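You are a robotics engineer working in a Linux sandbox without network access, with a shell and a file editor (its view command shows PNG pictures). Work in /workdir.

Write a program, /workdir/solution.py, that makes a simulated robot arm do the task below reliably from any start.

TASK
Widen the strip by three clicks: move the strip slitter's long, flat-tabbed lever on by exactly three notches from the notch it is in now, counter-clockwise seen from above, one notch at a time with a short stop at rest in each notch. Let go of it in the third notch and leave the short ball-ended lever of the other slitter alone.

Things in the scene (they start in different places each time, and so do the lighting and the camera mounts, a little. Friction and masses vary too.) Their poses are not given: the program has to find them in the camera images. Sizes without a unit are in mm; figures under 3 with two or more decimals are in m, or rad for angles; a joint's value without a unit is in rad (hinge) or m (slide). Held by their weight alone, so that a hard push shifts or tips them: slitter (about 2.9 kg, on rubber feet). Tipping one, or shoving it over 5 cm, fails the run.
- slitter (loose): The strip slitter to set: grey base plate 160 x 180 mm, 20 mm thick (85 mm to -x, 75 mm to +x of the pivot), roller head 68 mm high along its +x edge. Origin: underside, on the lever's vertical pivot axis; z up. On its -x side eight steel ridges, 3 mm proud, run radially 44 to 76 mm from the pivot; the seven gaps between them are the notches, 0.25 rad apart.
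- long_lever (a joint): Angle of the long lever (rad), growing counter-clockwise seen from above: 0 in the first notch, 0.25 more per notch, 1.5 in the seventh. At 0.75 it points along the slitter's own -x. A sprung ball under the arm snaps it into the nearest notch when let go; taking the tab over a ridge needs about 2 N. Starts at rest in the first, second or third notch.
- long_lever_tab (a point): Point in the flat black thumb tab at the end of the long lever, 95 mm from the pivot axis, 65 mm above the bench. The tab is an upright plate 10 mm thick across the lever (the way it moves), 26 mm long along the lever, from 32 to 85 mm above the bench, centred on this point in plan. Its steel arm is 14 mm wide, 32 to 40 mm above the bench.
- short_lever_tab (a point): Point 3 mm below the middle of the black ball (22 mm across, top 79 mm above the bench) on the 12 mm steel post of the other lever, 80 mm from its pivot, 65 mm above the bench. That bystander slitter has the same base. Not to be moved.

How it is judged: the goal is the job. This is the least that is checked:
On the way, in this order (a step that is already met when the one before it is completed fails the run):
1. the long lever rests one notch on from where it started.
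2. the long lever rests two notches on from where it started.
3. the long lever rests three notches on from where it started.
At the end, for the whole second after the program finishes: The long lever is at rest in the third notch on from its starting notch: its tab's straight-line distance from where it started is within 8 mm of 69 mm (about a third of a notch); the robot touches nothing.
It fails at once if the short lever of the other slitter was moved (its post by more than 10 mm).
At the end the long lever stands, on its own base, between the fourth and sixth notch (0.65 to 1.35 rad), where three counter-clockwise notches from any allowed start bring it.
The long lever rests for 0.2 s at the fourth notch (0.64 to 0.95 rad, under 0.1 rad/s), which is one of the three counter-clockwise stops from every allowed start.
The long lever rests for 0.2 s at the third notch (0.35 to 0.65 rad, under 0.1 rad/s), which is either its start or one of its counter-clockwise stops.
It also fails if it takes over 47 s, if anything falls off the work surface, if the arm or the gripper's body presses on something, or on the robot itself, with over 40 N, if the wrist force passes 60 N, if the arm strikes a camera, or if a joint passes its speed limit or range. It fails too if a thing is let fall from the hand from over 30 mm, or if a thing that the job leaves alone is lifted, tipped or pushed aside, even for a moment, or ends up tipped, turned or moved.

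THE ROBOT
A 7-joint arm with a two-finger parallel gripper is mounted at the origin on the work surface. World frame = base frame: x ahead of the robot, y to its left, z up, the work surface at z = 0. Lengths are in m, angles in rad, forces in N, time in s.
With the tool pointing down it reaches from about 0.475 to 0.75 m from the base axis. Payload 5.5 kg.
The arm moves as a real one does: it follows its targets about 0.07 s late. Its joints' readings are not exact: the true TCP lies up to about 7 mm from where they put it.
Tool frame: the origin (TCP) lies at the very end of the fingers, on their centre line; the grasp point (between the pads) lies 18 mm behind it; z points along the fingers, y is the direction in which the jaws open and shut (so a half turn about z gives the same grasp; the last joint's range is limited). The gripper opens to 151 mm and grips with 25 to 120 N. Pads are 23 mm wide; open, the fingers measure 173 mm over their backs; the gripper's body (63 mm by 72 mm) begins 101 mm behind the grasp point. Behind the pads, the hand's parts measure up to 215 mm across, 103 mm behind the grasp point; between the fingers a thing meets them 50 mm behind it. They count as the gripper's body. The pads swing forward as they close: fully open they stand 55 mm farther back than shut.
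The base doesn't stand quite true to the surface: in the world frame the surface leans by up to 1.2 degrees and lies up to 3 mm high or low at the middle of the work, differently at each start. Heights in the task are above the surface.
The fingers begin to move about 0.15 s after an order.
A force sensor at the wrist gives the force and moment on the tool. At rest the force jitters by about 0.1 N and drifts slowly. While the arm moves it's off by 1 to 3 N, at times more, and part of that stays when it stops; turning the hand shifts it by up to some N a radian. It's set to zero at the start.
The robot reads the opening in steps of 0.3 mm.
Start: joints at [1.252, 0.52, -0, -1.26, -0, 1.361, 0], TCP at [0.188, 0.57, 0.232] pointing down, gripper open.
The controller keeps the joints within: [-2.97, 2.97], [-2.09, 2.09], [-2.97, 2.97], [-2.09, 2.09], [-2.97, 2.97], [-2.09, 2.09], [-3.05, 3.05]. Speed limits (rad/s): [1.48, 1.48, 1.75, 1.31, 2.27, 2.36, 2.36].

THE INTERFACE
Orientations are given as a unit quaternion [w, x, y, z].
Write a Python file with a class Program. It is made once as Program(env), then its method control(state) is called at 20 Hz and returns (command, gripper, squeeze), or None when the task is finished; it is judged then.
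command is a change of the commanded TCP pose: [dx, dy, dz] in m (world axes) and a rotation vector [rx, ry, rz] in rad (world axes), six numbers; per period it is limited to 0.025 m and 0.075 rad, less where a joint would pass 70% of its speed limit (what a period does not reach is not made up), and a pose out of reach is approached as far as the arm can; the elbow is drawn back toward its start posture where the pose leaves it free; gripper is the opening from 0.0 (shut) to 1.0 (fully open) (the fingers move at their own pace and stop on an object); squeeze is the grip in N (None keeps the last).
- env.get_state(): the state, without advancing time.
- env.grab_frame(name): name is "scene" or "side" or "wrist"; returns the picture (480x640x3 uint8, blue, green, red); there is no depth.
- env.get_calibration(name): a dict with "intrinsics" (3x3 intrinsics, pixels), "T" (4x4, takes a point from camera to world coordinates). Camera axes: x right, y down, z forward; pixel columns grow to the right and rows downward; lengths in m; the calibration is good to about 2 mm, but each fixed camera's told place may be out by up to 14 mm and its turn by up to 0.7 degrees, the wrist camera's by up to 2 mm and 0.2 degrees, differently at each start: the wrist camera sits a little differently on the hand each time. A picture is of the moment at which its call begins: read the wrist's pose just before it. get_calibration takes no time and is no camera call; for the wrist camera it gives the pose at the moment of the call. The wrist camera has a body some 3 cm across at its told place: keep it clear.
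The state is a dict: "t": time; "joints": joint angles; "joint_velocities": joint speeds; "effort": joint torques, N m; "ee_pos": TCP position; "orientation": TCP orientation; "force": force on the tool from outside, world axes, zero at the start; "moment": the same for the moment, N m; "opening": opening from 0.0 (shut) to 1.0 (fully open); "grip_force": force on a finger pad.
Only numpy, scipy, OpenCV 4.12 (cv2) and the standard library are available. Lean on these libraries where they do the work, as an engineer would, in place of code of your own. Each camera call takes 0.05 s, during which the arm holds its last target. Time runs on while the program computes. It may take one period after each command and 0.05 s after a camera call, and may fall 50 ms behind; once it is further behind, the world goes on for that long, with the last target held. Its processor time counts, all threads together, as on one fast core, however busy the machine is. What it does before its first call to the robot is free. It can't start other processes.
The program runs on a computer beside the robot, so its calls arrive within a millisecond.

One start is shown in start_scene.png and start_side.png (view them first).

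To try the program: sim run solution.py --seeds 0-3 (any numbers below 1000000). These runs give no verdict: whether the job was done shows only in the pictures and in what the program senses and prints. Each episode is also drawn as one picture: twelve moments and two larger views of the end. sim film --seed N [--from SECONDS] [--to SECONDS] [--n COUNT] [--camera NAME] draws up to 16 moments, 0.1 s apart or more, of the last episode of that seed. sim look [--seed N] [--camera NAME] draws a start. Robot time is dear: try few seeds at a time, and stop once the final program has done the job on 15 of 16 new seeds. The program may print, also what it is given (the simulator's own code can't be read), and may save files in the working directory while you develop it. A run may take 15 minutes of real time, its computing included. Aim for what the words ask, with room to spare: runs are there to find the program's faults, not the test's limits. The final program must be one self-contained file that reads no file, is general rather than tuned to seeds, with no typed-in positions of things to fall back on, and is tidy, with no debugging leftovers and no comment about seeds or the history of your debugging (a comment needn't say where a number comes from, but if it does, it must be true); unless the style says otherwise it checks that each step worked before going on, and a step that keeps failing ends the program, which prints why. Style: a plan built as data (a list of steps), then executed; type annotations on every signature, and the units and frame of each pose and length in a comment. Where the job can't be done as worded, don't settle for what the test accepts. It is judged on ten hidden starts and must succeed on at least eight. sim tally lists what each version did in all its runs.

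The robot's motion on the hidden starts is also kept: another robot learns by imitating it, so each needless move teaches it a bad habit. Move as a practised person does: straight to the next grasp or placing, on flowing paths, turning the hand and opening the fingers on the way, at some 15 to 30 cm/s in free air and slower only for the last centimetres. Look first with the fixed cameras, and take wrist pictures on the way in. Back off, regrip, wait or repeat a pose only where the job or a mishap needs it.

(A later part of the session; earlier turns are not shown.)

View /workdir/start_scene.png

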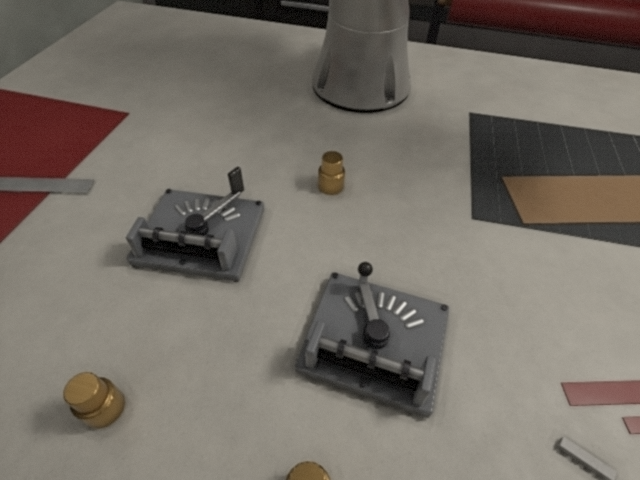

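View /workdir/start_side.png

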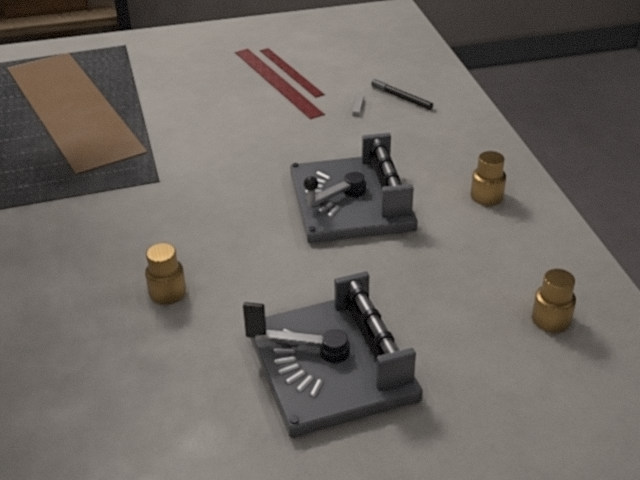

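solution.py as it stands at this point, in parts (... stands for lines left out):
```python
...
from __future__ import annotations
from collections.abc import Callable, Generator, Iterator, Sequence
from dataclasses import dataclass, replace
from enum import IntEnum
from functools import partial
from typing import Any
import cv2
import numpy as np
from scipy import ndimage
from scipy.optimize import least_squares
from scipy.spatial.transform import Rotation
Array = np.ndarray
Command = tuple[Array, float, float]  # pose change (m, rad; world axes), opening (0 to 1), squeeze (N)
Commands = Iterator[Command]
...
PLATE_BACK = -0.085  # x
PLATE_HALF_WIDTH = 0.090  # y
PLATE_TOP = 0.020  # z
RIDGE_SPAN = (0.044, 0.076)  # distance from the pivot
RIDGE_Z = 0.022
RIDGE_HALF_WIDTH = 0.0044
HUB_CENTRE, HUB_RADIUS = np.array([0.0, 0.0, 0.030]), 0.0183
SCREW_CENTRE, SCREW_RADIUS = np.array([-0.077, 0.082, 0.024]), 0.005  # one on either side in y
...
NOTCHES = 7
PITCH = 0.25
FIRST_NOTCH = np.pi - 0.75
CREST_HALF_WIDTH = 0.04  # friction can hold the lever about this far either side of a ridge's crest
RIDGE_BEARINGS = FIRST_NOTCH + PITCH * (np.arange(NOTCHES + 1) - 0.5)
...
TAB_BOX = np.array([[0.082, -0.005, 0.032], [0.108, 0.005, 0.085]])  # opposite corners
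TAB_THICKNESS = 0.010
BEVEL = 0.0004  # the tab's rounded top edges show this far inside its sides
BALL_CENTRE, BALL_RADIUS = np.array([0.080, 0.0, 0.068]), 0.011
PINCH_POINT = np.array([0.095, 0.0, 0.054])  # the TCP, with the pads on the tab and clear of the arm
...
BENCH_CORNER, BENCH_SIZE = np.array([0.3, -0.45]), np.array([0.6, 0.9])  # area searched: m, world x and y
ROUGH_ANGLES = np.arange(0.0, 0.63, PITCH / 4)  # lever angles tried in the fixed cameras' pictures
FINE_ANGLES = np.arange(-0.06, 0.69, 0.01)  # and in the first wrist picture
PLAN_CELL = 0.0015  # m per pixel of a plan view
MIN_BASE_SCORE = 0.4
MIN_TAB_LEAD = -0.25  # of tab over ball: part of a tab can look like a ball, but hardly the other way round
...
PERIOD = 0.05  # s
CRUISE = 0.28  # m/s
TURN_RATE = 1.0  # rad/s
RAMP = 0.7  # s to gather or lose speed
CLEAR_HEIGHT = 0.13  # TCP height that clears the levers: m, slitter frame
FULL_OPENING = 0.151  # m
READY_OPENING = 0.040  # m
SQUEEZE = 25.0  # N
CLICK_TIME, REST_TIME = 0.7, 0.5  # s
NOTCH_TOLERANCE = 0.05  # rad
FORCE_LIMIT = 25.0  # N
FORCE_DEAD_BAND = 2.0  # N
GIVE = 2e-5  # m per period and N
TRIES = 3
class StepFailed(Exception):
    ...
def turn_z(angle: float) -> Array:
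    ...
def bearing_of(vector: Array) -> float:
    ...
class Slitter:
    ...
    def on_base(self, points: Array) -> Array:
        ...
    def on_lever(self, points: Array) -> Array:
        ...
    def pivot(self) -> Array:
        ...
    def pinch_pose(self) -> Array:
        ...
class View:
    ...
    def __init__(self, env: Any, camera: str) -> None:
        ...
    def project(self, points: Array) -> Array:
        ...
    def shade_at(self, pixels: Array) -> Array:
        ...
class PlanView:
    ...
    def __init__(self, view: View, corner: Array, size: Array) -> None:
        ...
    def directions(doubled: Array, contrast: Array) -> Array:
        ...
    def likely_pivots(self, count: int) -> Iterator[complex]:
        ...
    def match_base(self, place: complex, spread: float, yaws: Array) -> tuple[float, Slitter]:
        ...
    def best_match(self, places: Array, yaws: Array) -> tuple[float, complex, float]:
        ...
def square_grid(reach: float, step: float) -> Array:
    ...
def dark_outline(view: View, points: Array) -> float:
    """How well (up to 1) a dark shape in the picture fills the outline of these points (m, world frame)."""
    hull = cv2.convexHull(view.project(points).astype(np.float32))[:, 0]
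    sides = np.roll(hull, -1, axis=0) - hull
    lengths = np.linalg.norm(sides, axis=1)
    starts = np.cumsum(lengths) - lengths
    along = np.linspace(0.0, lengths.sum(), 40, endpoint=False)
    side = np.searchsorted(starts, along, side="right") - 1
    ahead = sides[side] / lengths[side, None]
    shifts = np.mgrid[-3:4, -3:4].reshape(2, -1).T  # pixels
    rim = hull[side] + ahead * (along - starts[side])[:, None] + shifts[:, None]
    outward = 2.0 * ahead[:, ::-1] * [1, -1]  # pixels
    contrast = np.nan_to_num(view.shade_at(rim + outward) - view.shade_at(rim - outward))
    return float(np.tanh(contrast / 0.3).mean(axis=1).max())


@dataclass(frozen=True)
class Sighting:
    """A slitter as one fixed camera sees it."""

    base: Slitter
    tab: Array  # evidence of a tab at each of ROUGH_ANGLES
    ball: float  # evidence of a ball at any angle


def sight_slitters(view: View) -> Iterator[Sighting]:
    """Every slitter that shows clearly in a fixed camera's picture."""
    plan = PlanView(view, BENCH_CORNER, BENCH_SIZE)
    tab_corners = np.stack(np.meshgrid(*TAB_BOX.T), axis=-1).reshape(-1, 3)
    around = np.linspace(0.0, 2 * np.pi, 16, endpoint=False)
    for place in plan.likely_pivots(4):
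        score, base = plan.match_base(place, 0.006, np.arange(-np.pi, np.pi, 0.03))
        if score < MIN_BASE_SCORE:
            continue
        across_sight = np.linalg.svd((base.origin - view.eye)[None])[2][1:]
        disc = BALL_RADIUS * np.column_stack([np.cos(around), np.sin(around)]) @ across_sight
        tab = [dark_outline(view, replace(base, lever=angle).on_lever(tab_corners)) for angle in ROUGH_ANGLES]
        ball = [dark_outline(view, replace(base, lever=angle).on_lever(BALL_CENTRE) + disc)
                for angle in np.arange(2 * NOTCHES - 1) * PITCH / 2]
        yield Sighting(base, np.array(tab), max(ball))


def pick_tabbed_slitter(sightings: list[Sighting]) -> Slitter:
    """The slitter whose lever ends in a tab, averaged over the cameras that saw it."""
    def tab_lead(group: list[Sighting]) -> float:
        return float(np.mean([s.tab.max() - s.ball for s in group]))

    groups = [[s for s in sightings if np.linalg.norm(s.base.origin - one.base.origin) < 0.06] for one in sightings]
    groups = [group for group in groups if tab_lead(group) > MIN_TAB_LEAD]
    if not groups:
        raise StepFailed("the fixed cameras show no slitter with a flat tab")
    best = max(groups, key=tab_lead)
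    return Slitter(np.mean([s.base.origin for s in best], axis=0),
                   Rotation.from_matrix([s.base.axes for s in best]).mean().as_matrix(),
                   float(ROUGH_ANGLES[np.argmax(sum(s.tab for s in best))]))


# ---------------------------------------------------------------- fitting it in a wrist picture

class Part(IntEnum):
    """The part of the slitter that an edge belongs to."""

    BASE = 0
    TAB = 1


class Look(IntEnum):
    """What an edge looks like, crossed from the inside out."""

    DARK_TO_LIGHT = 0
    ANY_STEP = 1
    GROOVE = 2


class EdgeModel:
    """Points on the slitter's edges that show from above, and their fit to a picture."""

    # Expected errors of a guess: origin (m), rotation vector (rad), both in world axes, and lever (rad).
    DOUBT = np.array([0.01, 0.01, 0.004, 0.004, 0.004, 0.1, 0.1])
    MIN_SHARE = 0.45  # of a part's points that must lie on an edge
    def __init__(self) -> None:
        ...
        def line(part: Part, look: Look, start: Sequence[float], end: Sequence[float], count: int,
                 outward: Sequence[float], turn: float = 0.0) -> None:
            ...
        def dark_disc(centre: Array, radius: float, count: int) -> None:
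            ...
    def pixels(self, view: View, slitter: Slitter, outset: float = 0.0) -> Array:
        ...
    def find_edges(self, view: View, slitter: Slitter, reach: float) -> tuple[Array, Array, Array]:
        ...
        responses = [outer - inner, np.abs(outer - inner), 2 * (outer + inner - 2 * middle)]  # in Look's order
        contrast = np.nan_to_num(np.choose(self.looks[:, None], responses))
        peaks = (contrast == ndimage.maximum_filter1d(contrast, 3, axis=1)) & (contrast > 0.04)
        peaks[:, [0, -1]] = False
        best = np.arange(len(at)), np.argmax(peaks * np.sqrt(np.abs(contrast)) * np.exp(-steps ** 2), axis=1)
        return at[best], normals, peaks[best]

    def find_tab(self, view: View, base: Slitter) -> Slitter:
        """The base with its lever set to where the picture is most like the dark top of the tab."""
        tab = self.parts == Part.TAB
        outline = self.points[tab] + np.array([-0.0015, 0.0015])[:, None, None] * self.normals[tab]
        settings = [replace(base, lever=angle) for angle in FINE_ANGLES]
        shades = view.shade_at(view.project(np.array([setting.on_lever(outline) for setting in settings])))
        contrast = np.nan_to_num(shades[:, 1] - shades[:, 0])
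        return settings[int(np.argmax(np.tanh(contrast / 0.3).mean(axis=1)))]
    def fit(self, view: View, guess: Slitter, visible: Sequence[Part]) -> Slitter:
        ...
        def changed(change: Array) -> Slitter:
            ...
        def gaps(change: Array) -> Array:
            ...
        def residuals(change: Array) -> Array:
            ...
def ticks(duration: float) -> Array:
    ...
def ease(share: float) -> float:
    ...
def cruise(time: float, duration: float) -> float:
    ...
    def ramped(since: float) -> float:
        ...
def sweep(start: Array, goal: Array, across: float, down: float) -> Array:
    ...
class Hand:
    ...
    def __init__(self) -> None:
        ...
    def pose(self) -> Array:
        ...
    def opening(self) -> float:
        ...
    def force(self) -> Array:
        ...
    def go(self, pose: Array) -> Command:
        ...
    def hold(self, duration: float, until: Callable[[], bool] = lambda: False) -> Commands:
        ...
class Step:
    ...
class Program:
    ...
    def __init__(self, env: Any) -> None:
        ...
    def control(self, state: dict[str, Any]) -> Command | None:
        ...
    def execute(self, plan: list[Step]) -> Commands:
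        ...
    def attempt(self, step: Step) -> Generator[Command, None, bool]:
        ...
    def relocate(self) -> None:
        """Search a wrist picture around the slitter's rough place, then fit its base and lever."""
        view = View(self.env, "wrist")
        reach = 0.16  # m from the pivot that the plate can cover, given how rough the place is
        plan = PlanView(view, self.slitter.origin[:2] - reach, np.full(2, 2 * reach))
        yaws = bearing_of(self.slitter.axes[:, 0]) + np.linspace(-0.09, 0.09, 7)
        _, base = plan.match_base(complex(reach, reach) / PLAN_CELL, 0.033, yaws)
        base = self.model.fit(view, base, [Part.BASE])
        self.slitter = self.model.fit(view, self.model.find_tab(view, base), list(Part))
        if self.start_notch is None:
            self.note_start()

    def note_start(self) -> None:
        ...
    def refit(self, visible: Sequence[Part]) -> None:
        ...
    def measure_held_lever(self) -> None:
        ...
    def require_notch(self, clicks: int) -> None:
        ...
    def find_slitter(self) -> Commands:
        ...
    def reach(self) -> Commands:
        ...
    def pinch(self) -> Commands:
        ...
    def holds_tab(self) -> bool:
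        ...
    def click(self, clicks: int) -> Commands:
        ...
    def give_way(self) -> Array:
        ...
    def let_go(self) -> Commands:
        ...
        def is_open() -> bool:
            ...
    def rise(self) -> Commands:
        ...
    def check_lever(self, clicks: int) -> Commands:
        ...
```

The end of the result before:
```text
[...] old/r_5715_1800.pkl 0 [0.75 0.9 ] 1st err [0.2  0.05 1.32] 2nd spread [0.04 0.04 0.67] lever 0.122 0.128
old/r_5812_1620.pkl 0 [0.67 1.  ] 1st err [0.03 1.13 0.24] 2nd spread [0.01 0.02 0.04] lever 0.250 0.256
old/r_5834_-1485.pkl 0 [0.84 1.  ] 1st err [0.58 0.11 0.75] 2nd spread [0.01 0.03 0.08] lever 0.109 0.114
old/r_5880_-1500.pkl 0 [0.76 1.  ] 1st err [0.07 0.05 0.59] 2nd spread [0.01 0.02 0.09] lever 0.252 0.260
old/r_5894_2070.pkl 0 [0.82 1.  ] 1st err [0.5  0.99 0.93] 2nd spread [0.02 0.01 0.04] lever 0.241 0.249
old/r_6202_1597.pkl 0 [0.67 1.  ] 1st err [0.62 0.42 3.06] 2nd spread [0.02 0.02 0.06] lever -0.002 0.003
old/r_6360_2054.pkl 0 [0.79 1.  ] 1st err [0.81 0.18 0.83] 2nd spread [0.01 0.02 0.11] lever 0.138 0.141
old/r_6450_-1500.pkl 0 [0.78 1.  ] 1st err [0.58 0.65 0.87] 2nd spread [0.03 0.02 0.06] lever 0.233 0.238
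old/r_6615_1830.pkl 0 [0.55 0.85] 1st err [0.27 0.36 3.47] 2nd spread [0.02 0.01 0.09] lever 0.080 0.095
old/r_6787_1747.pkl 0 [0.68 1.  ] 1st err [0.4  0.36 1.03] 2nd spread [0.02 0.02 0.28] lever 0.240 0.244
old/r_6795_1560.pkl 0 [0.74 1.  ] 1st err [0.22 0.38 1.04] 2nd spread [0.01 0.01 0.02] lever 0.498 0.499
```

```bash
cd /workdir; sed -i 's/\[0.01, 0.01, 0.004, 0.004, 0.004, 0.1, 0.1\]/[0.01, 0.01, 0.004, 0.007, 0.007, 0.1, 0.1]/; s/MIN_SHARE = 0.45/MIN_SHARE = 0.4/' solution.py; awk 'length>120{print FNR" long"}' solution.py; sed -n 1,82p solution.py; sim run solution.py --seeds 300-307 | grep -v -e drawn -e printed:
```

```text
"""Move the strip slitter's long lever on by three notches, counter-clockwise.

The fixed cameras tell the two slitters apart. On the way in, the wrist camera fits a model of the
slitter's edges. The hand pinches the tab from above and turns about the pivot a notch at a time,
giving way to any force the lever cannot follow; a wrist picture confirms each stop.
Every stop is in a real notch, also when the lever is found stuck on the ridge between two.

Units are m, rad, s and N unless a comment says otherwise. Frames:
  world    the robot's base frame
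  slitter  origin on the underside, on the pivot axis; z up, x towards the roller head
  lever    the slitter frame turned about z so that x runs along the lever
"""
from __future__ import annotations

from collections.abc import Callable, Generator, Iterator, Sequence
from dataclasses import dataclass, replace
from enum import IntEnum
from functools import partial
from typing import Any

import cv2
import numpy as np
from scipy import ndimage
from scipy.optimize import least_squares
from scipy.spatial.transform import Rotation

Array = np.ndarray
Command = tuple[Array, float, float]  # pose change (m, rad; world axes), opening (0 to 1), squeeze (N)
Commands = Iterator[Command]

# The base: m, slitter frame. The hub, the screws and the ridges' width are measured in pictures.
PLATE_BACK = -0.085  # x
PLATE_HALF_WIDTH = 0.090  # y
PLATE_TOP = 0.020  # z
RIDGE_SPAN = (0.044, 0.076)  # distance from the pivot
RIDGE_Z = 0.022
RIDGE_HALF_WIDTH = 0.0044
HUB_CENTRE, HUB_RADIUS = np.array([0.0, 0.0, 0.030]), 0.0183
SCREW_CENTRE, SCREW_RADIUS = np.array([-0.077, 0.082, 0.024]), 0.005  # one on either side in y

# The notches: rad, about the slitter frame's z.
NOTCHES = 7
PITCH = 0.25
FIRST_NOTCH = np.pi - 0.75
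CREST_HALF_WIDTH = 0.04  # friction can hold the lever about this far either side of a ridge's crest
RIDGE_BEARINGS = FIRST_NOTCH + PITCH * (np.arange(NOTCHES + 1) - 0.5)

# The levers: m, lever frame.
TAB_BOX = np.array([[0.082, -0.005, 0.032], [0.108, 0.005, 0.085]])  # opposite corners
TAB_THICKNESS = 0.010
BEVEL = 0.0004  # the tab's rounded top edges show this far inside its sides
BALL_CENTRE, BALL_RADIUS = np.array([0.080, 0.0, 0.068]), 0.011
PINCH_POINT = np.array([0.095, 0.0, 0.054])  # the TCP, with the pads on the tab and clear of the arm

# Seeing.
BENCH_CORNER, BENCH_SIZE = np.array([0.3, -0.45]), np.array([0.6, 0.9])  # area searched: m, world x and y
ROUGH_ANGLES = np.arange(0.0, 0.63, PITCH / 4)  # lever angles tried in the fixed cameras' pictures
FINE_ANGLES = np.arange(-0.06, 0.69, 0.01)  # and in the first wrist picture
PLAN_CELL = 0.0015  # m per pixel of a plan view
MIN_BASE_SCORE = 0.4
MIN_TAB_LEAD = -0.25  # of tab over ball: part of a tab can look like a ball, but hardly the other way round

# Moving.
PERIOD = 0.05  # s
CRUISE = 0.28  # m/s
TURN_RATE = 1.0  # rad/s
RAMP = 0.7  # s to gather or lose speed
CLEAR_HEIGHT = 0.13  # TCP height that clears the levers: m, slitter frame
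FULL_OPENING = 0.151  # m
READY_OPENING = 0.040  # m
SQUEEZE = 25.0  # N
CLICK_TIME, REST_TIME = 0.7, 0.5  # s
NOTCH_TOLERANCE = 0.05  # rad
FORCE_LIMIT = 25.0  # N
FORCE_DEAD_BAND = 2.0  # N
GIVE = 2e-5  # m per period and N
TRIES = 3


class StepFailed(Exception):
    """A step's check did not pass; the message says why."""

seed 300: ran (11.69 s, 0.24 s of it while the program computed)
  peaks (forces smoothed over 0.04 s; joint_speed as a share of its limit): {'wrist_N': 6.04, 'joint_speed': 0.28}
    Done: counted from notch 2, the lever is now in notch 5, at 0.993 rad.
seed 301: ran (11.88 s, 0.23 s of it while the program computed)
  peaks (forces smoothed over 0.04 s; joint_speed as a share of its limit): {'wrist_N': 6.67, 'joint_speed': 0.29}
    Done: counted from notch 2, the lever is now in notch 5, at 0.998 rad.
seed 302: ran (11.91 s, 0.26 s of it while the program computed)
  peaks (forces smoothed over 0.04 s; joint_speed as a share of its limit): {'wrist_N': 5.58, 'joint_speed': 0.29}
    Done: counted from notch 3, the lever is now in notch 6, at 1.240 rad.
seed 303: ran (11.98 s, 0.33 s of it while the program computed)
  peaks (forces smoothed over 0.04 s; joint_speed as a share of its limit): {'wrist_N': 5.61, 'joint_speed': 0.28}
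    The lever starts on a ridge, at 0.142 rad: counting from notch 1.
    Done: counted from notch 1, the lever is now in notch 4, at 0.739 rad.
seed 304: ran (10.59 s, 0.24 s of it while the program computed)
  peaks (forces smoothed over 0.04 s; joint_speed as a share of its limit): {'wrist_N': 8.11, 'joint_speed': 0.24}
    Done: counted from notch 1, the lever is now in notch 4, at 0.750 rad.
seed 305: ran (11.71 s, 0.21 s of it while the program computed)
  peaks (forces smoothed over 0.04 s; joint_speed as a share of its limit): {'wrist_N': 7.66, 'joint_speed': 0.28}
    The lever starts on a ridge, at 0.390 rad: counting from notch 2.
    Done: counted from notch 2, the lever is now in notch 5, at 1.004 rad.
seed 306: ran (11.86 s, 0.21 s of it while the program computed)
  peaks (forces smoothed over 0.04 s; joint_speed as a share of its limit): {'wrist_N': 6.48, 'joint_speed': 0.29}
    Done: counted from notch 2, the lever is now in notch 5, at 0.997 rad.
seed 307: ran (10.56 s, 0.26 s of it while the program computed)
  peaks (forces smoothed over 0.04 s; joint_speed as a share of its limit): {'wrist_N': 7.12, 'joint_speed': 0.25}
    Done: counted from notch 1, the lever is now in notch 4, at 0.754 rad.
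8 run
```

```bash
cd /workdir; sim run solution.py --seeds 308-315 | grep -v -e printed:; sim tally
```

```text
seed 308: ran (10.65 s, 0.25 s of it while the program computed)
  peaks (forces smoothed over 0.04 s; joint_speed as a share of its limit): {'wrist_N': 3.83, 'joint_speed': 0.26}
    reach for the tab: the wrist camera does not show the base where it should be
    reach for the tab: the wrist camera does not show the base where it should be
    reach for the tab: the wrist camera does not show the base where it should be
    Stopped: 'reach for the tab' failed 3 times.
seed 309: ran (10.49 s, 0.24 s of it while the program computed)
  peaks (forces smoothed over 0.04 s; joint_speed as a share of its limit): {'wrist_N': 6.63, 'joint_speed': 0.24}
    The lever starts on a ridge, at 0.109 rad: counting from notch 1.
    Done: counted from notch 1, the lever is now in notch 4, at 0.754 rad.
seed 310: ran (10.53 s, 0.23 s of it while the program computed)
  peaks (forces smoothed over 0.04 s; joint_speed as a share of its limit): {'wrist_N': 7.63, 'joint_speed': 0.23}
    Done: counted from notch 1, the lever is now in notch 4, at 0.740 rad.
seed 311: ran (10.52 s, 0.28 s of it while the program computed)
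  peaks (forces smoothed over 0.04 s; joint_speed as a share of its limit): {'wrist_N': 6.11, 'joint_speed': 0.24}
    Done: counted from notch 1, the lever is now in notch 4, at 0.740 rad.
seed 312: ran (10.68 s, 0.23 s of it while the program computed)
  peaks (forces smoothed over 0.04 s; joint_speed as a share of its limit): {'wrist_N': 6.32, 'joint_speed': 0.24}
    Done: counted from notch 3, the lever is now in notch 6, at 1.237 rad.
seed 313: ran (10.6 s, 0.25 s of it while the program computed)
  peaks (forces smoothed over 0.04 s; joint_speed as a share of its limit): {'wrist_N': 6.73, 'joint_speed': 0.24}
    Done: counted from notch 2, the lever is now in notch 5, at 0.993 rad.
seed 314: ran (11.81 s, 0.26 s of it while the program computed)
  peaks (forces smoothed over 0.04 s; joint_speed as a share of its limit): {'wrist_N': 7.72, 'joint_speed': 0.28}
    Done: counted from notch 2, the lever is now in notch 5, at 0.990 rad.
seed 315: ran (10.55 s, 0.25 s of it while the program computed)
  peaks (forces smoothed over 0.04 s; joint_speed as a share of its limit): {'wrist_N': 4.58, 'joint_speed': 0.26}
    The lever starts on a ridge, at 0.107 rad: counting from notch 1.
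    Done: counted from notch 1, the lever is now in notch 4, at 0.748 rad.
seed 308 drawn, picture: /workdir/pics/film_65_308.png
seed 309 drawn, picture: /workdir/pics/film_65_309.png
seed 310 drawn, picture: /workdir/pics/film_65_310.png
seed 311 drawn, picture: /workdir/pics/film_65_311.png
seed 312 drawn, picture: /workdir/pics/film_65_312.png
seed 313 drawn, picture: /workdir/pics/film_65_313.png
seed 314 drawn, picture: /workdir/pics/film_65_314.png
seed 315 drawn, picture: /workdir/pics/film_65_315.png
8 run
version 1, grab.py: 12 runs, on seeds 0-11; peak wrist force 0 N, highest fall 0 mm, largest shift of a thing to be left alone 0 mm
version 2, probe.py: 4 runs, on seeds 1-4; peak wrist force 7 N, highest fall 0 mm, largest shift of a thing to be left alone 0 mm
version 3, dbg.py: 2 runs, on seeds 2-3; peak wrist force 9 N, highest fall 0 mm, largest shift of a thing to be left alone 0 mm
version 4, dbg.py: 8 runs, on seeds 4-11; peak wrist force 9 N, highest fall 0 mm, largest shift of a thing to be left alone 0 mm
version 5, solution.py: 8 runs, on seeds 100-107; peak wrist force 7 N, highest fall 0 mm, largest shift of a thing to be left alone 0 mm
version 6, dbg.py: 4 runs, on seeds 100-102,105; peak wrist force 6 N, highest fall 0 mm, largest shift of a thing to be left alone 0 mm
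version 7, exp.py: 1 runs, on seeds 101; peak wrist force 9 N, highest fall 0 mm, largest shift of a thing to be left alone 0 mm
version 8, solution.py: 8 runs, on seeds 200-207; peak wrist force 8 N, highest fall 0 mm, largest shift of a thing to be left alone 0 mm
version 9, dbg.py: 2 runs, on seeds 104,206; peak wrist force 7 N, highest fall 0 mm, largest shift of a thing to be left alone 0 mm
version 10, solution.py as it stands: 16 runs, on seeds 300-315; peak wrist force 8 N, highest fall 0 mm, largest shift of a thing to be left alone 0 mm
```

```bash
cd /workdir; mv data/r_* old/; cat solution.py dbg_tail.py > dbg.py; sim run dbg.py --seeds 308 | grep r_
cat > t11.py <<'E'
import pickle,glob,sys
from solution import *
np.set_printoptions(precision=3,suppress=True,linewidth=200)
M=EdgeModel(); M.MIN_SHARE=-1
class E:
    def __init__(s,p): s.p=p
    def get_calibration(s,n): return s.p[2]
    def grab_frame(s,n): return s.p[1]
d=pickle.load(open(glob.glob('data/r_*')[0],'rb')); ims=[]
for p in d['pics'][:2]:
    v=View(E(p),'w'); o=p[1].copy()
    pl=PlanView(v,BENCH_CORNER,BENCH_SIZE)
    print([round(pl.match_base(q,0.006,np.arange(-np.pi,np.pi,.03))[0],2) for q in pl.likely_pivots(4)])
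    for s in sight_slitters(v):
        print(p[0],s.base.origin,bearing_of(s.base.axes[:,0]),s.tab,s.ball)
        for q in M.pixels(v,s.base): cv2.circle(o,tuple(q.round().astype(int)),0,(0,255,0),-1)
    ims.append(o)
for k,g,r,vis in d['fits'][:2]:
    p=d['pics'][k]; v=View(E(p),'w'); o=p[1].copy(); print(g[0],bearing_of(g[1][:,0]))
    for q in M.pixels(v,Slitter(*g)): cv2.circle(o,tuple(q.round().astype(int)),0,(0,0,255),-1)
    ims.append(o)
cv2.imwrite('pics/z.png',cv2.resize(np.vstack([np.hstack(ims[:2]),np.hstack(ims[2:])]),None,fx=1.4,fy=1.4))
E
python3 t11.py
```

View /workdir/pics/z.png

```text
    r_5707_-2040 levers [None, None, None]
[0.6, 0.42, 0.21, 0.19]
scene [0.647 0.173 0.   ] 0.258407346410185 [ 0.1   -0.012 -0.004  0.006  0.014  0.013 -0.002 -0.01   0.001  0.01   0.005] 0.9880856275558472
scene [ 0.582 -0.194  0.   ] -3.1115926535897933 [0.352 0.333 0.239 0.218 0.205 0.187 0.196 0.186 0.146 0.073 0.01 ] 0.7798627018928528
[0.61, 0.26, 0.53, 0.19]
side [ 0.566 -0.206  0.   ] 0.02840734641018636 [0.157 0.52  0.599 0.656 0.665 0.619 0.486 0.272 0.175 0.161 0.176] 0.37765631079673767
side [0.627 0.17  0.   ] 0.29840734641018457 [0.019 0.066 0.071 0.068 0.061 0.117 0.147 0.171 0.199 0.235 0.251] 0.9869531393051147
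[ 0.571 -0.204  0.   ] -1.5415926535898523
[ 0.569 -0.204  0.   ] -1.561592653589852
```

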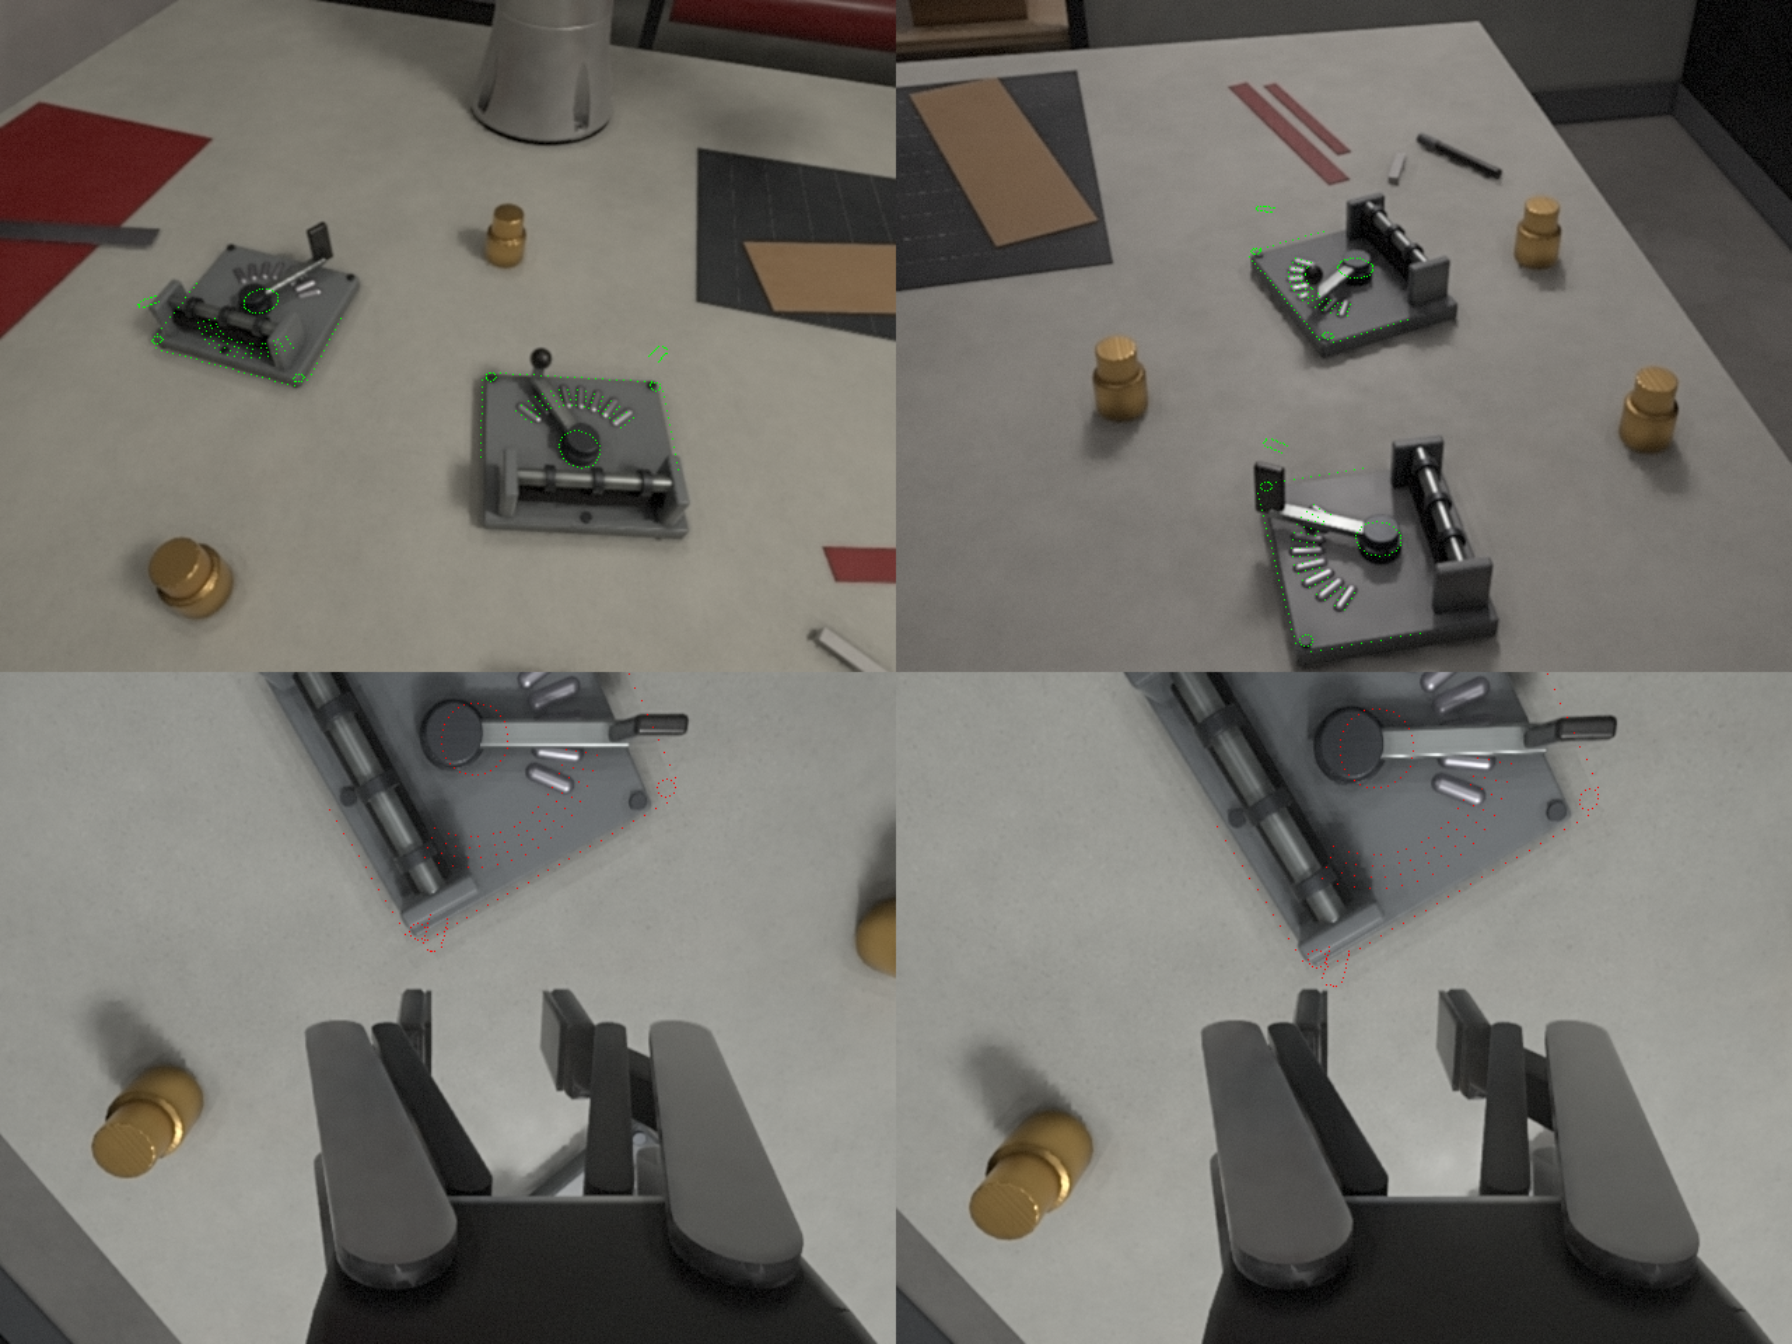

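```bash
cd /workdir; python3 - <<'E'
s=open('solution.py').read()
def R(a,b):
    global s
    assert a in s,a
    s=s.replace(a,b)
R("MIN_BASE_SCORE = 0.4\n","MIN_BASE_SCORE = 0.35\nMIN_TAB_SCORE = 0.45\n")
R("from functools import partial\n","from functools import partial\nfrom itertools import product\n")
R("""    base: Slitter
    tab: Array""","""    base: Slitter
    score: float  # evidence of the base
    tab: Array""")
R("""    ball: float  # evidence of a ball at any angle
""","""    ball: float  # evidence of a ball at any angle

    def agrees_with(self, other: Sighting) -> bool:
        \"\"\"Whether the two can be the same base, given how far out the cameras may be.\"\"\"
        apart = np.linalg.norm(self.base.origin - other.base.origin)  # m
        turned = Rotation.from_matrix(self.base.axes.T @ other.base.axes).magnitude()  # rad
        return bool(apart < 0.06 and turned < 0.15)
""")
R('''"""Every slitter that shows clearly in a fixed camera's picture."""''','''"""Likely slitters in a fixed camera's picture; a dim base may be offered facing both ways."""''')
R("""    for place in plan.likely_pivots(4):
        score, base = plan.match_base(place, 0.006, np.arange(-np.pi, np.pi, 0.03))
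""","""    for place, facing in product(plan.likely_pivots(4), (0.0, np.pi)):
        score, base = plan.match_base(place, 0.006, facing + np.arange(-np.pi / 2, np.pi / 2, 0.03))
""")
R("Sighting(base, np.array(tab)","Sighting(base, score, np.array(tab)")
a=s.index("    def tab_lead("); b=s.index("    return Slitter(np.mean(")
s=s[:a]+'''    def is_tabbed(group: list[Sighting]) -> bool:
        tab, ball = np.mean([(s.tab.max(), s.ball) for s in group], axis=0)
        return bool(tab > MIN_TAB_SCORE and tab - ball > MIN_TAB_LEAD)

    groups = list(filter(is_tabbed, ([s for s in sightings if s.agrees_with(one)] for one in sightings)))
    if not groups:
        raise StepFailed("the fixed cameras show no slitter with a flat tab")
    best = max(groups, key=lambda group: sum(s.score + s.tab.max() - s.ball for s in group))
'''+s[b:]
open('solution.py','w').write(s)
E
cat > t12.py <<'E'
import pickle,glob,time
from solution import *
cv2.setNumThreads(1)
class E:
    def __init__(s,d): s.d=d
    def get_calibration(s,n): return s.d[n][1]
    def grab_frame(s,n): return s.d[n][0]
for f in sorted(glob.glob('data/r_*')+glob.glob('old/r_*'))+['data/s0.pkl','data/s1.pkl']:
    d=pickle.load(open(f,'rb'))
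    if 'pics' in d: d={p[0]:p[1:3] for p in d['pics'][:2]}
    t=time.time(); S=[s for n in ('scene','side') for s in sight_slitters(View(E(d),n))]; p=pick_tabbed_slitter(S)
    print(f[-15:],'y %.2f yaw %.2f lev %.2f'%(p.origin[1],bearing_of(p.axes[:,0]),p.lever),' '.join('(%.2f %.1f|%.2f %.2f %.2f)'%(s.base.origin[1],bearing_of(s.base.axes[:,0]),s.score,s.tab.max(),s.ball) for s in S),'%.2f'%(time.time()-t))
E
python3 t12.py
```

```text
_5707_-2040.pkl y -0.20 yaw 0.02 lev 0.25 (0.17 0.3|0.60 0.10 0.99) (0.17 -2.9|0.41 0.37 0.77) (-0.20 0.0|0.43 0.72 0.72) (-0.19 -3.1|0.42 0.35 0.78) (-0.21 0.0|0.61 0.67 0.38) (-0.21 1.6|0.36 0.11 0.34) (0.17 0.3|0.53 0.25 0.98) 0.61
_5534_-1859.pkl y -0.18 yaw -0.21 lev 0.50 (0.20 -0.5|0.81 -0.00 0.99) (0.20 -2.0|0.45 0.09 0.36) (-0.18 -0.2|0.64 0.76 0.73) (-0.18 -1.8|0.38 0.19 0.43) (-0.18 -0.2|0.74 0.77 0.49) (0.21 -0.5|0.54 0.27 0.99) 0.52
_5595_-1800.pkl y -0.18 yaw 0.08 lev 0.06 (0.16 -0.4|0.56 0.53 0.98) (0.16 2.8|0.43 0.31 0.82) (-0.17 0.1|0.44 0.67 0.30) (-0.17 -3.0|0.38 0.27 0.67) (-0.19 0.1|0.68 0.72 0.42) (-0.19 1.6|0.37 0.04 0.33) (0.14 -0.4|0.50 0.28 0.98) 0.53
r_5609_1739.pkl y 0.17 yaw -0.49 lev 0.25 (0.16 -0.5|0.71 0.82 0.73) (0.17 2.7|0.37 0.52 0.72) (-0.15 -0.4|0.64 0.34 0.99) (-0.15 -2.0|0.36 0.36 0.85) (-0.14 -0.4|0.59 0.22 0.91) (0.18 -0.5|0.56 0.73 0.69) 0.53
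r_5715_1800.pkl y 0.16 yaw -0.20 lev 0.12 (0.18 -0.2|0.64 0.79 0.78) (0.18 2.9|0.44 0.48 0.64) (-0.17 0.1|0.54 0.31 0.99) (-0.16 -3.1|0.38 0.57 0.73) (-0.21 0.1|0.61 0.23 0.89) (0.15 -0.2|0.53 0.67 0.65) 0.53
r_5812_1620.pkl y 0.17 yaw -0.42 lev 0.25 (0.17 -0.4|0.66 0.76 0.72) (0.16 2.7|0.42 0.28 0.87) (-0.14 -0.4|0.51 0.02 0.99) (-0.14 2.7|0.37 0.38 0.72) (-0.15 -0.5|0.62 0.24 0.99) (0.18 -0.4|0.63 0.82 0.75) 0.55
_5834_-1485.pkl y -0.15 yaw 0.08 lev 0.19 (0.17 -0.1|0.70 -0.01 0.98) (0.17 -1.7|0.38 0.25 0.32) (-0.14 0.1|0.58 0.85 0.44) (-0.16 0.1|0.70 0.64 0.51) (-0.16 1.7|0.36 0.09 0.13) 0.49
_5880_-1500.pkl y -0.14 yaw -0.28 lev 0.25 (0.21 0.3|0.65 0.47 0.95) (0.21 -2.8|0.39 0.34 0.61) (-0.14 -0.3|0.59 0.79 0.37) (-0.14 2.9|0.35 0.27 0.63) (-0.14 -0.3|0.65 0.74 0.59) (-0.14 2.9|0.36 0.22 0.59) (0.21 0.3|0.58 0.28 0.96) 0.55
r_5894_2070.pkl y 0.20 yaw 0.31 lev 0.31 (-0.18 -0.1|0.66 0.30 0.97) (-0.18 -1.7|0.39 0.36 0.40) (0.20 0.2|0.72 0.83 0.38) (0.20 -2.9|0.41 0.33 0.50) (-0.20 -0.1|0.70 0.27 0.83) (-0.20 -1.7|0.36 0.22 0.40) (0.19 0.4|0.37 0.60 0.51) 0.65
r_6202_1597.pkl y 0.17 yaw -0.16 lev 0.00 (0.16 -0.1|0.68 0.66 0.45) (0.17 3.0|0.44 0.40 0.56) (-0.16 -0.2|0.74 0.22 0.98) (-0.16 2.9|0.38 0.48 0.75) (-0.15 -0.2|0.73 0.15 0.99) (-0.16 3.0|0.36 0.20 0.74) (0.18 -0.2|0.60 0.69 0.68) 0.47
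r_6360_2054.pkl y 0.20 yaw 0.01 lev 0.12 (0.21 0.0|0.70 0.80 0.45) (0.21 -3.1|0.40 0.32 0.66) (-0.21 0.1|0.54 -0.01 0.95) (-0.20 -3.1|0.38 0.31 0.62) (-0.21 0.0|0.70 0.31 0.95) (0.20 0.0|0.57 0.77 0.69) 0.58
_6450_-1500.pkl y -0.14 yaw 0.28 lev 0.25 (0.17 0.4|0.73 0.29 0.99) (0.16 -2.7|0.40 0.44 0.85) (-0.14 0.3|0.63 0.72 0.73) (-0.14 -2.8|0.37 0.29 0.81) (-0.14 0.3|0.53 0.57 0.38) 0.49
r_6615_1830.pkl y 0.17 yaw -0.47 lev 0.12 (0.19 -0.5|0.78 0.70 0.70) (0.19 2.7|0.40 0.46 0.70) (-0.17 0.4|0.55 0.01 0.99) (0.17 -2.0|0.39 0.47 0.62) (-0.18 0.4|0.69 0.17 0.87) (-0.19 2.0|0.35 0.22 0.36) (0.16 -0.5|0.55 0.67 0.71) 0.54
r_6615_1845.pkl y 0.19 yaw -0.39 lev 0.50 (0.19 -0.4|0.75 0.85 0.77) (0.20 2.7|0.42 0.44 0.74) (-0.15 -0.1|0.66 0.31 1.00) (-0.16 -0.1|0.81 0.16 1.00) (0.18 -0.4|0.53 0.84 0.74) 0.53
r_6644_1679.pkl y 0.17 yaw -0.19 lev 0.56 (-0.19 0.3|0.70 0.01 0.99) (-0.19 -2.8|0.39 0.40 0.72) (0.17 -0.2|0.63 0.73 0.46) (0.17 3.0|0.42 0.42 0.56) (-0.21 0.4|0.70 0.17 0.95) (-0.21 1.9|0.39 0.26 0.26) (0.16 -0.2|0.52 0.67 0.51) 0.51
r_6787_1747.pkl y 0.17 yaw -0.44 lev 0.25 (0.18 -0.4|0.69 0.72 0.67) (0.18 2.8|0.38 0.42 0.67) (-0.19 -0.3|0.73 0.07 0.94) (-0.19 -0.3|0.71 0.09 0.94) (-0.19 2.9|0.39 0.30 0.62) (0.17 -0.4|0.52 0.74 0.65) 0.48
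r_6795_1560.pkl y 0.17 yaw -0.34 lev 0.50 (0.17 -0.3|0.72 0.75 0.62) (0.16 2.8|0.40 0.34 0.60) (-0.19 0.4|0.60 0.01 0.94) (-0.18 0.3|0.60 0.18 0.86) (0.18 -0.4|0.46 0.78 0.51) 0.55
data/s0.pkl y 0.16 yaw -0.50 lev 0.50 (0.16 -0.5|0.63 0.81 0.59) (-0.15 0.2|0.61 0.01 0.95) (-0.15 -2.9|0.36 0.22 0.55) (-0.15 0.2|0.65 0.26 0.93) (0.16 -0.5|0.55 0.85 0.74) 0.53
data/s1.pkl y -0.18 yaw 0.42 lev 0.06 (0.20 -0.1|0.75 0.01 0.99) (0.20 3.0|0.46 0.45 0.72) (-0.17 0.5|0.61 0.65 0.59) (-0.18 -2.7|0.41 0.35 0.77) (-0.20 0.4|0.63 0.68 0.50) 0.52
```

```bash
cd /workdir; sed -i 's/np.linspace(-0.09, 0.09, 7)/np.linspace(-0.12, 0.12, 9)/' solution.py; awk 'length>120{print FNR" long"}' solution.py; sim run solution.py --seeds 400-407 | grep -v -e printed: -e drawn
```

```text
seed 400: ran (11.82 s, 0.28 s of it while the program computed)
  peaks (forces smoothed over 0.04 s; joint_speed as a share of its limit): {'wrist_N': 5.76, 'joint_speed': 0.28}
    Done: counted from notch 2, the lever is now in notch 5, at 0.998 rad.
seed 401: ran (10.65 s, 0.25 s of it while the program computed)
  peaks (forces smoothed over 0.04 s; joint_speed as a share of its limit): {'wrist_N': 6.7, 'joint_speed': 0.26}
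    The lever starts on a ridge, at 0.129 rad: counting from notch 1.
    Done: counted from notch 1, the lever is now in notch 4, at 0.753 rad.
seed 402: ran (11.95 s, 0.25 s of it while the program computed)
  peaks (forces smoothed over 0.04 s; joint_speed as a share of its limit): {'wrist_N': 4.71, 'joint_speed': 0.29}
    Done: counted from notch 2, the lever is now in notch 5, at 0.983 rad.
seed 403: ran (12.0 s, 0.3 s of it while the program computed)
  peaks (forces smoothed over 0.04 s; joint_speed as a share of its limit): {'wrist_N': 6.1, 'joint_speed': 0.29}
    The lever starts on a ridge, at 0.129 rad: counting from notch 1.
    Done: counted from notch 1, the lever is now in notch 4, at 0.746 rad.
seed 404: ran (10.62 s, 0.27 s of it while the program computed)
  peaks (forces smoothed over 0.04 s; joint_speed as a share of its limit): {'wrist_N': 7.56, 'joint_speed': 0.24}
    Done: counted from notch 1, the lever is now in notch 4, at 0.742 rad.
seed 405: ran (11.94 s, 0.29 s of it while the program computed)
  peaks (forces smoothed over 0.04 s; joint_speed as a share of its limit): {'wrist_N': 5.18, 'joint_speed': 0.29}
    Done: counted from notch 1, the lever is now in notch 4, at 0.740 rad.
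seed 406: ran (10.47 s, 0.27 s of it while the program computed)
  peaks (forces smoothed over 0.04 s; joint_speed as a share of its limit): {'wrist_N': 6.56, 'joint_speed': 0.25}
    Done: counted from notch 2, the lever is now in notch 5, at 1.000 rad.
seed 407: ran (10.52 s, 0.28 s of it while the program computed)
  peaks (forces smoothed over 0.04 s; joint_speed as a share of its limit): {'wrist_N': 6.76, 'joint_speed': 0.24}
    Done: counted from notch 2, the lever is now in notch 5, at 0.990 rad.
8 run
```

```bash
cd /workdir; sim run solution.py --seeds 408-415 | grep -v -e printed: -e drawn; sim run solution.py --seeds 308 | grep -v printed:; sim tally | tail -2
python3 - <<'E'
import cv2,glob,numpy as np
ims=[]
for s in range(400,416):
    im=cv2.imread(sorted(glob.glob(f'/workdir/pics/film_*_{s}.png'))[-1]); c=im[675:1000,130:530].copy(); cv2.putText(c,str(s),(5,25),0,.8,(0,255,255),2); ims.append(c)
cv2.imwrite('/workdir/pics/z.png',np.vstack([np.hstack(ims[i:i+4]) for i in range(0,16,4)]))
E
```

View /workdir/pics/z.png

```text
seed 408: ran (10.92 s, 0.28 s of it while the program computed)
  peaks (forces smoothed over 0.04 s; joint_speed as a share of its limit): {'wrist_N': 8.89, 'joint_speed': 0.25}
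    Done: counted from notch 2, the lever is now in notch 5, at 1.003 rad.
seed 409: ran (10.67 s, 0.28 s of it while the program computed)
  peaks (forces smoothed over 0.04 s; joint_speed as a share of its limit): {'wrist_N': 5.34, 'joint_speed': 0.26}
    Done: counted from notch 3, the lever is now in notch 6, at 1.237 rad.
seed 410: ran (10.54 s, 0.24 s of it while the program computed)
  peaks (forces smoothed over 0.04 s; joint_speed as a share of its limit): {'wrist_N': 6.1, 'joint_speed': 0.24}
    Done: counted from notch 2, the lever is now in notch 5, at 0.999 rad.
seed 411: ran (12.0 s, 0.25 s of it while the program computed)
  peaks (forces smoothed over 0.04 s; joint_speed as a share of its limit): {'wrist_N': 5.65, 'joint_speed': 0.29}
    Done: counted from notch 2, the lever is now in notch 5, at 0.987 rad.
seed 412: ran (11.05 s, 0.3 s of it while the program computed)
  peaks (forces smoothed over 0.04 s; joint_speed as a share of its limit): {'wrist_N': 5.91, 'joint_speed': 0.24}
    The lever starts on a ridge, at 0.135 rad: counting from notch 1.
    Done: counted from notch 1, the lever is now in notch 4, at 0.751 rad.
seed 413: ran (11.15 s, 0.25 s of it while the program computed)
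  peaks (forces smoothed over 0.04 s; joint_speed as a share of its limit): {'wrist_N': 8.53, 'joint_speed': 0.27}
    Done: counted from notch 1, the lever is now in notch 4, at 0.755 rad.
seed 414: ran (10.56 s, 0.26 s of it while the program computed)
  peaks (forces smoothed over 0.04 s; joint_speed as a share of its limit): {'wrist_N': 4.66, 'joint_speed': 0.24}
    The lever starts on a ridge, at 0.151 rad: counting from notch 1.
    Done: counted from notch 1, the lever is now in notch 4, at 0.738 rad.
seed 415: ran (10.64 s, 0.29 s of it while the program computed)
  peaks (forces smoothed over 0.04 s; joint_speed as a share of its limit): {'wrist_N': 8.1, 'joint_speed': 0.25}
    Done: counted from notch 2, the lever is now in notch 5, at 0.992 rad.
8 run
seed 308: ran (11.85 s, 0.25 s of it while the program computed)
  peaks (forces smoothed over 0.04 s; joint_speed as a share of its limit): {'wrist_N': 8.79, 'joint_speed': 0.28}
    Done: counted from notch 2, the lever is now in notch 5, at 0.989 rad.
seed 308 drawn, picture: /workdir/pics/film_83_308.png
1 run
version 11, dbg.py: 1 runs, on seeds 308; peak wrist force 4 N, highest fall 0 mm, largest shift of a thing to be left alone 0 mm
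version 12, solution.py as it stands: 17 runs, on seeds 308,400-415; peak wrist force 9 N, highest fall 0 mm, largest shift of a thing to be left alone 0 mm
```

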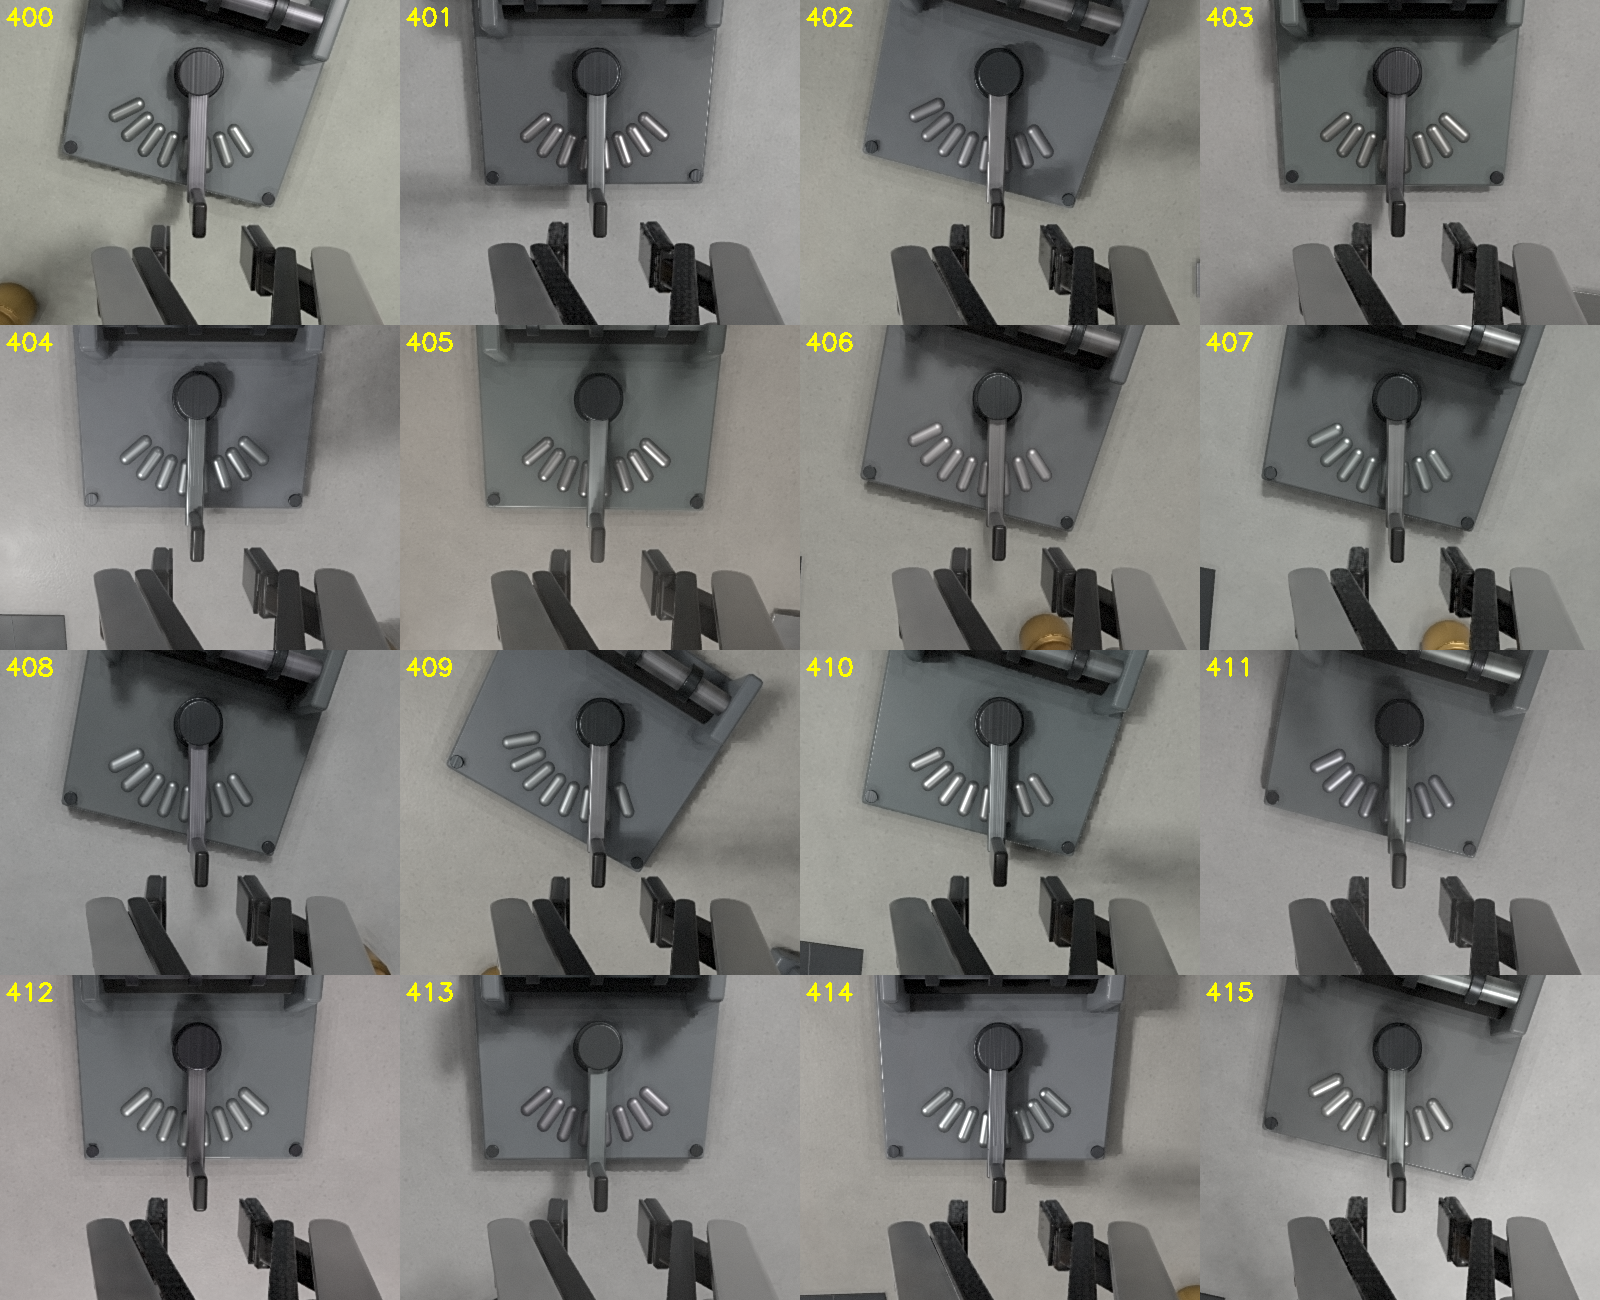

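```bash
cd /workdir; rm -rf data old __pycache__ t[0-9]*.py tl.py v.py vis.py fit.py probe.py grab.py exp*.py dbg*.py a.txt b.txt; grep -niE 'seed|debug|open\(|pickle' solution.py; python3 -c "
import ast
t=ast.parse(open('solution.py').read())
print([f.name for f in ast.walk(t) if isinstance(f,ast.FunctionDef) and (f.returns is None or any(a.annotation is None and a.arg!='self' for a in f.args.args))])"; ls; sim tally | tail -1
```

```text
640:        def is_open() -> bool:
645:        if not is_open():
[]
pics
solution.py
start_scene.png
start_side.png
version 12, solution.py as it stands: 17 runs, on seeds 308,400-415; peak wrist force 9 N, highest fall 0 mm, largest shift of a thing to be left alone 0 mm
```

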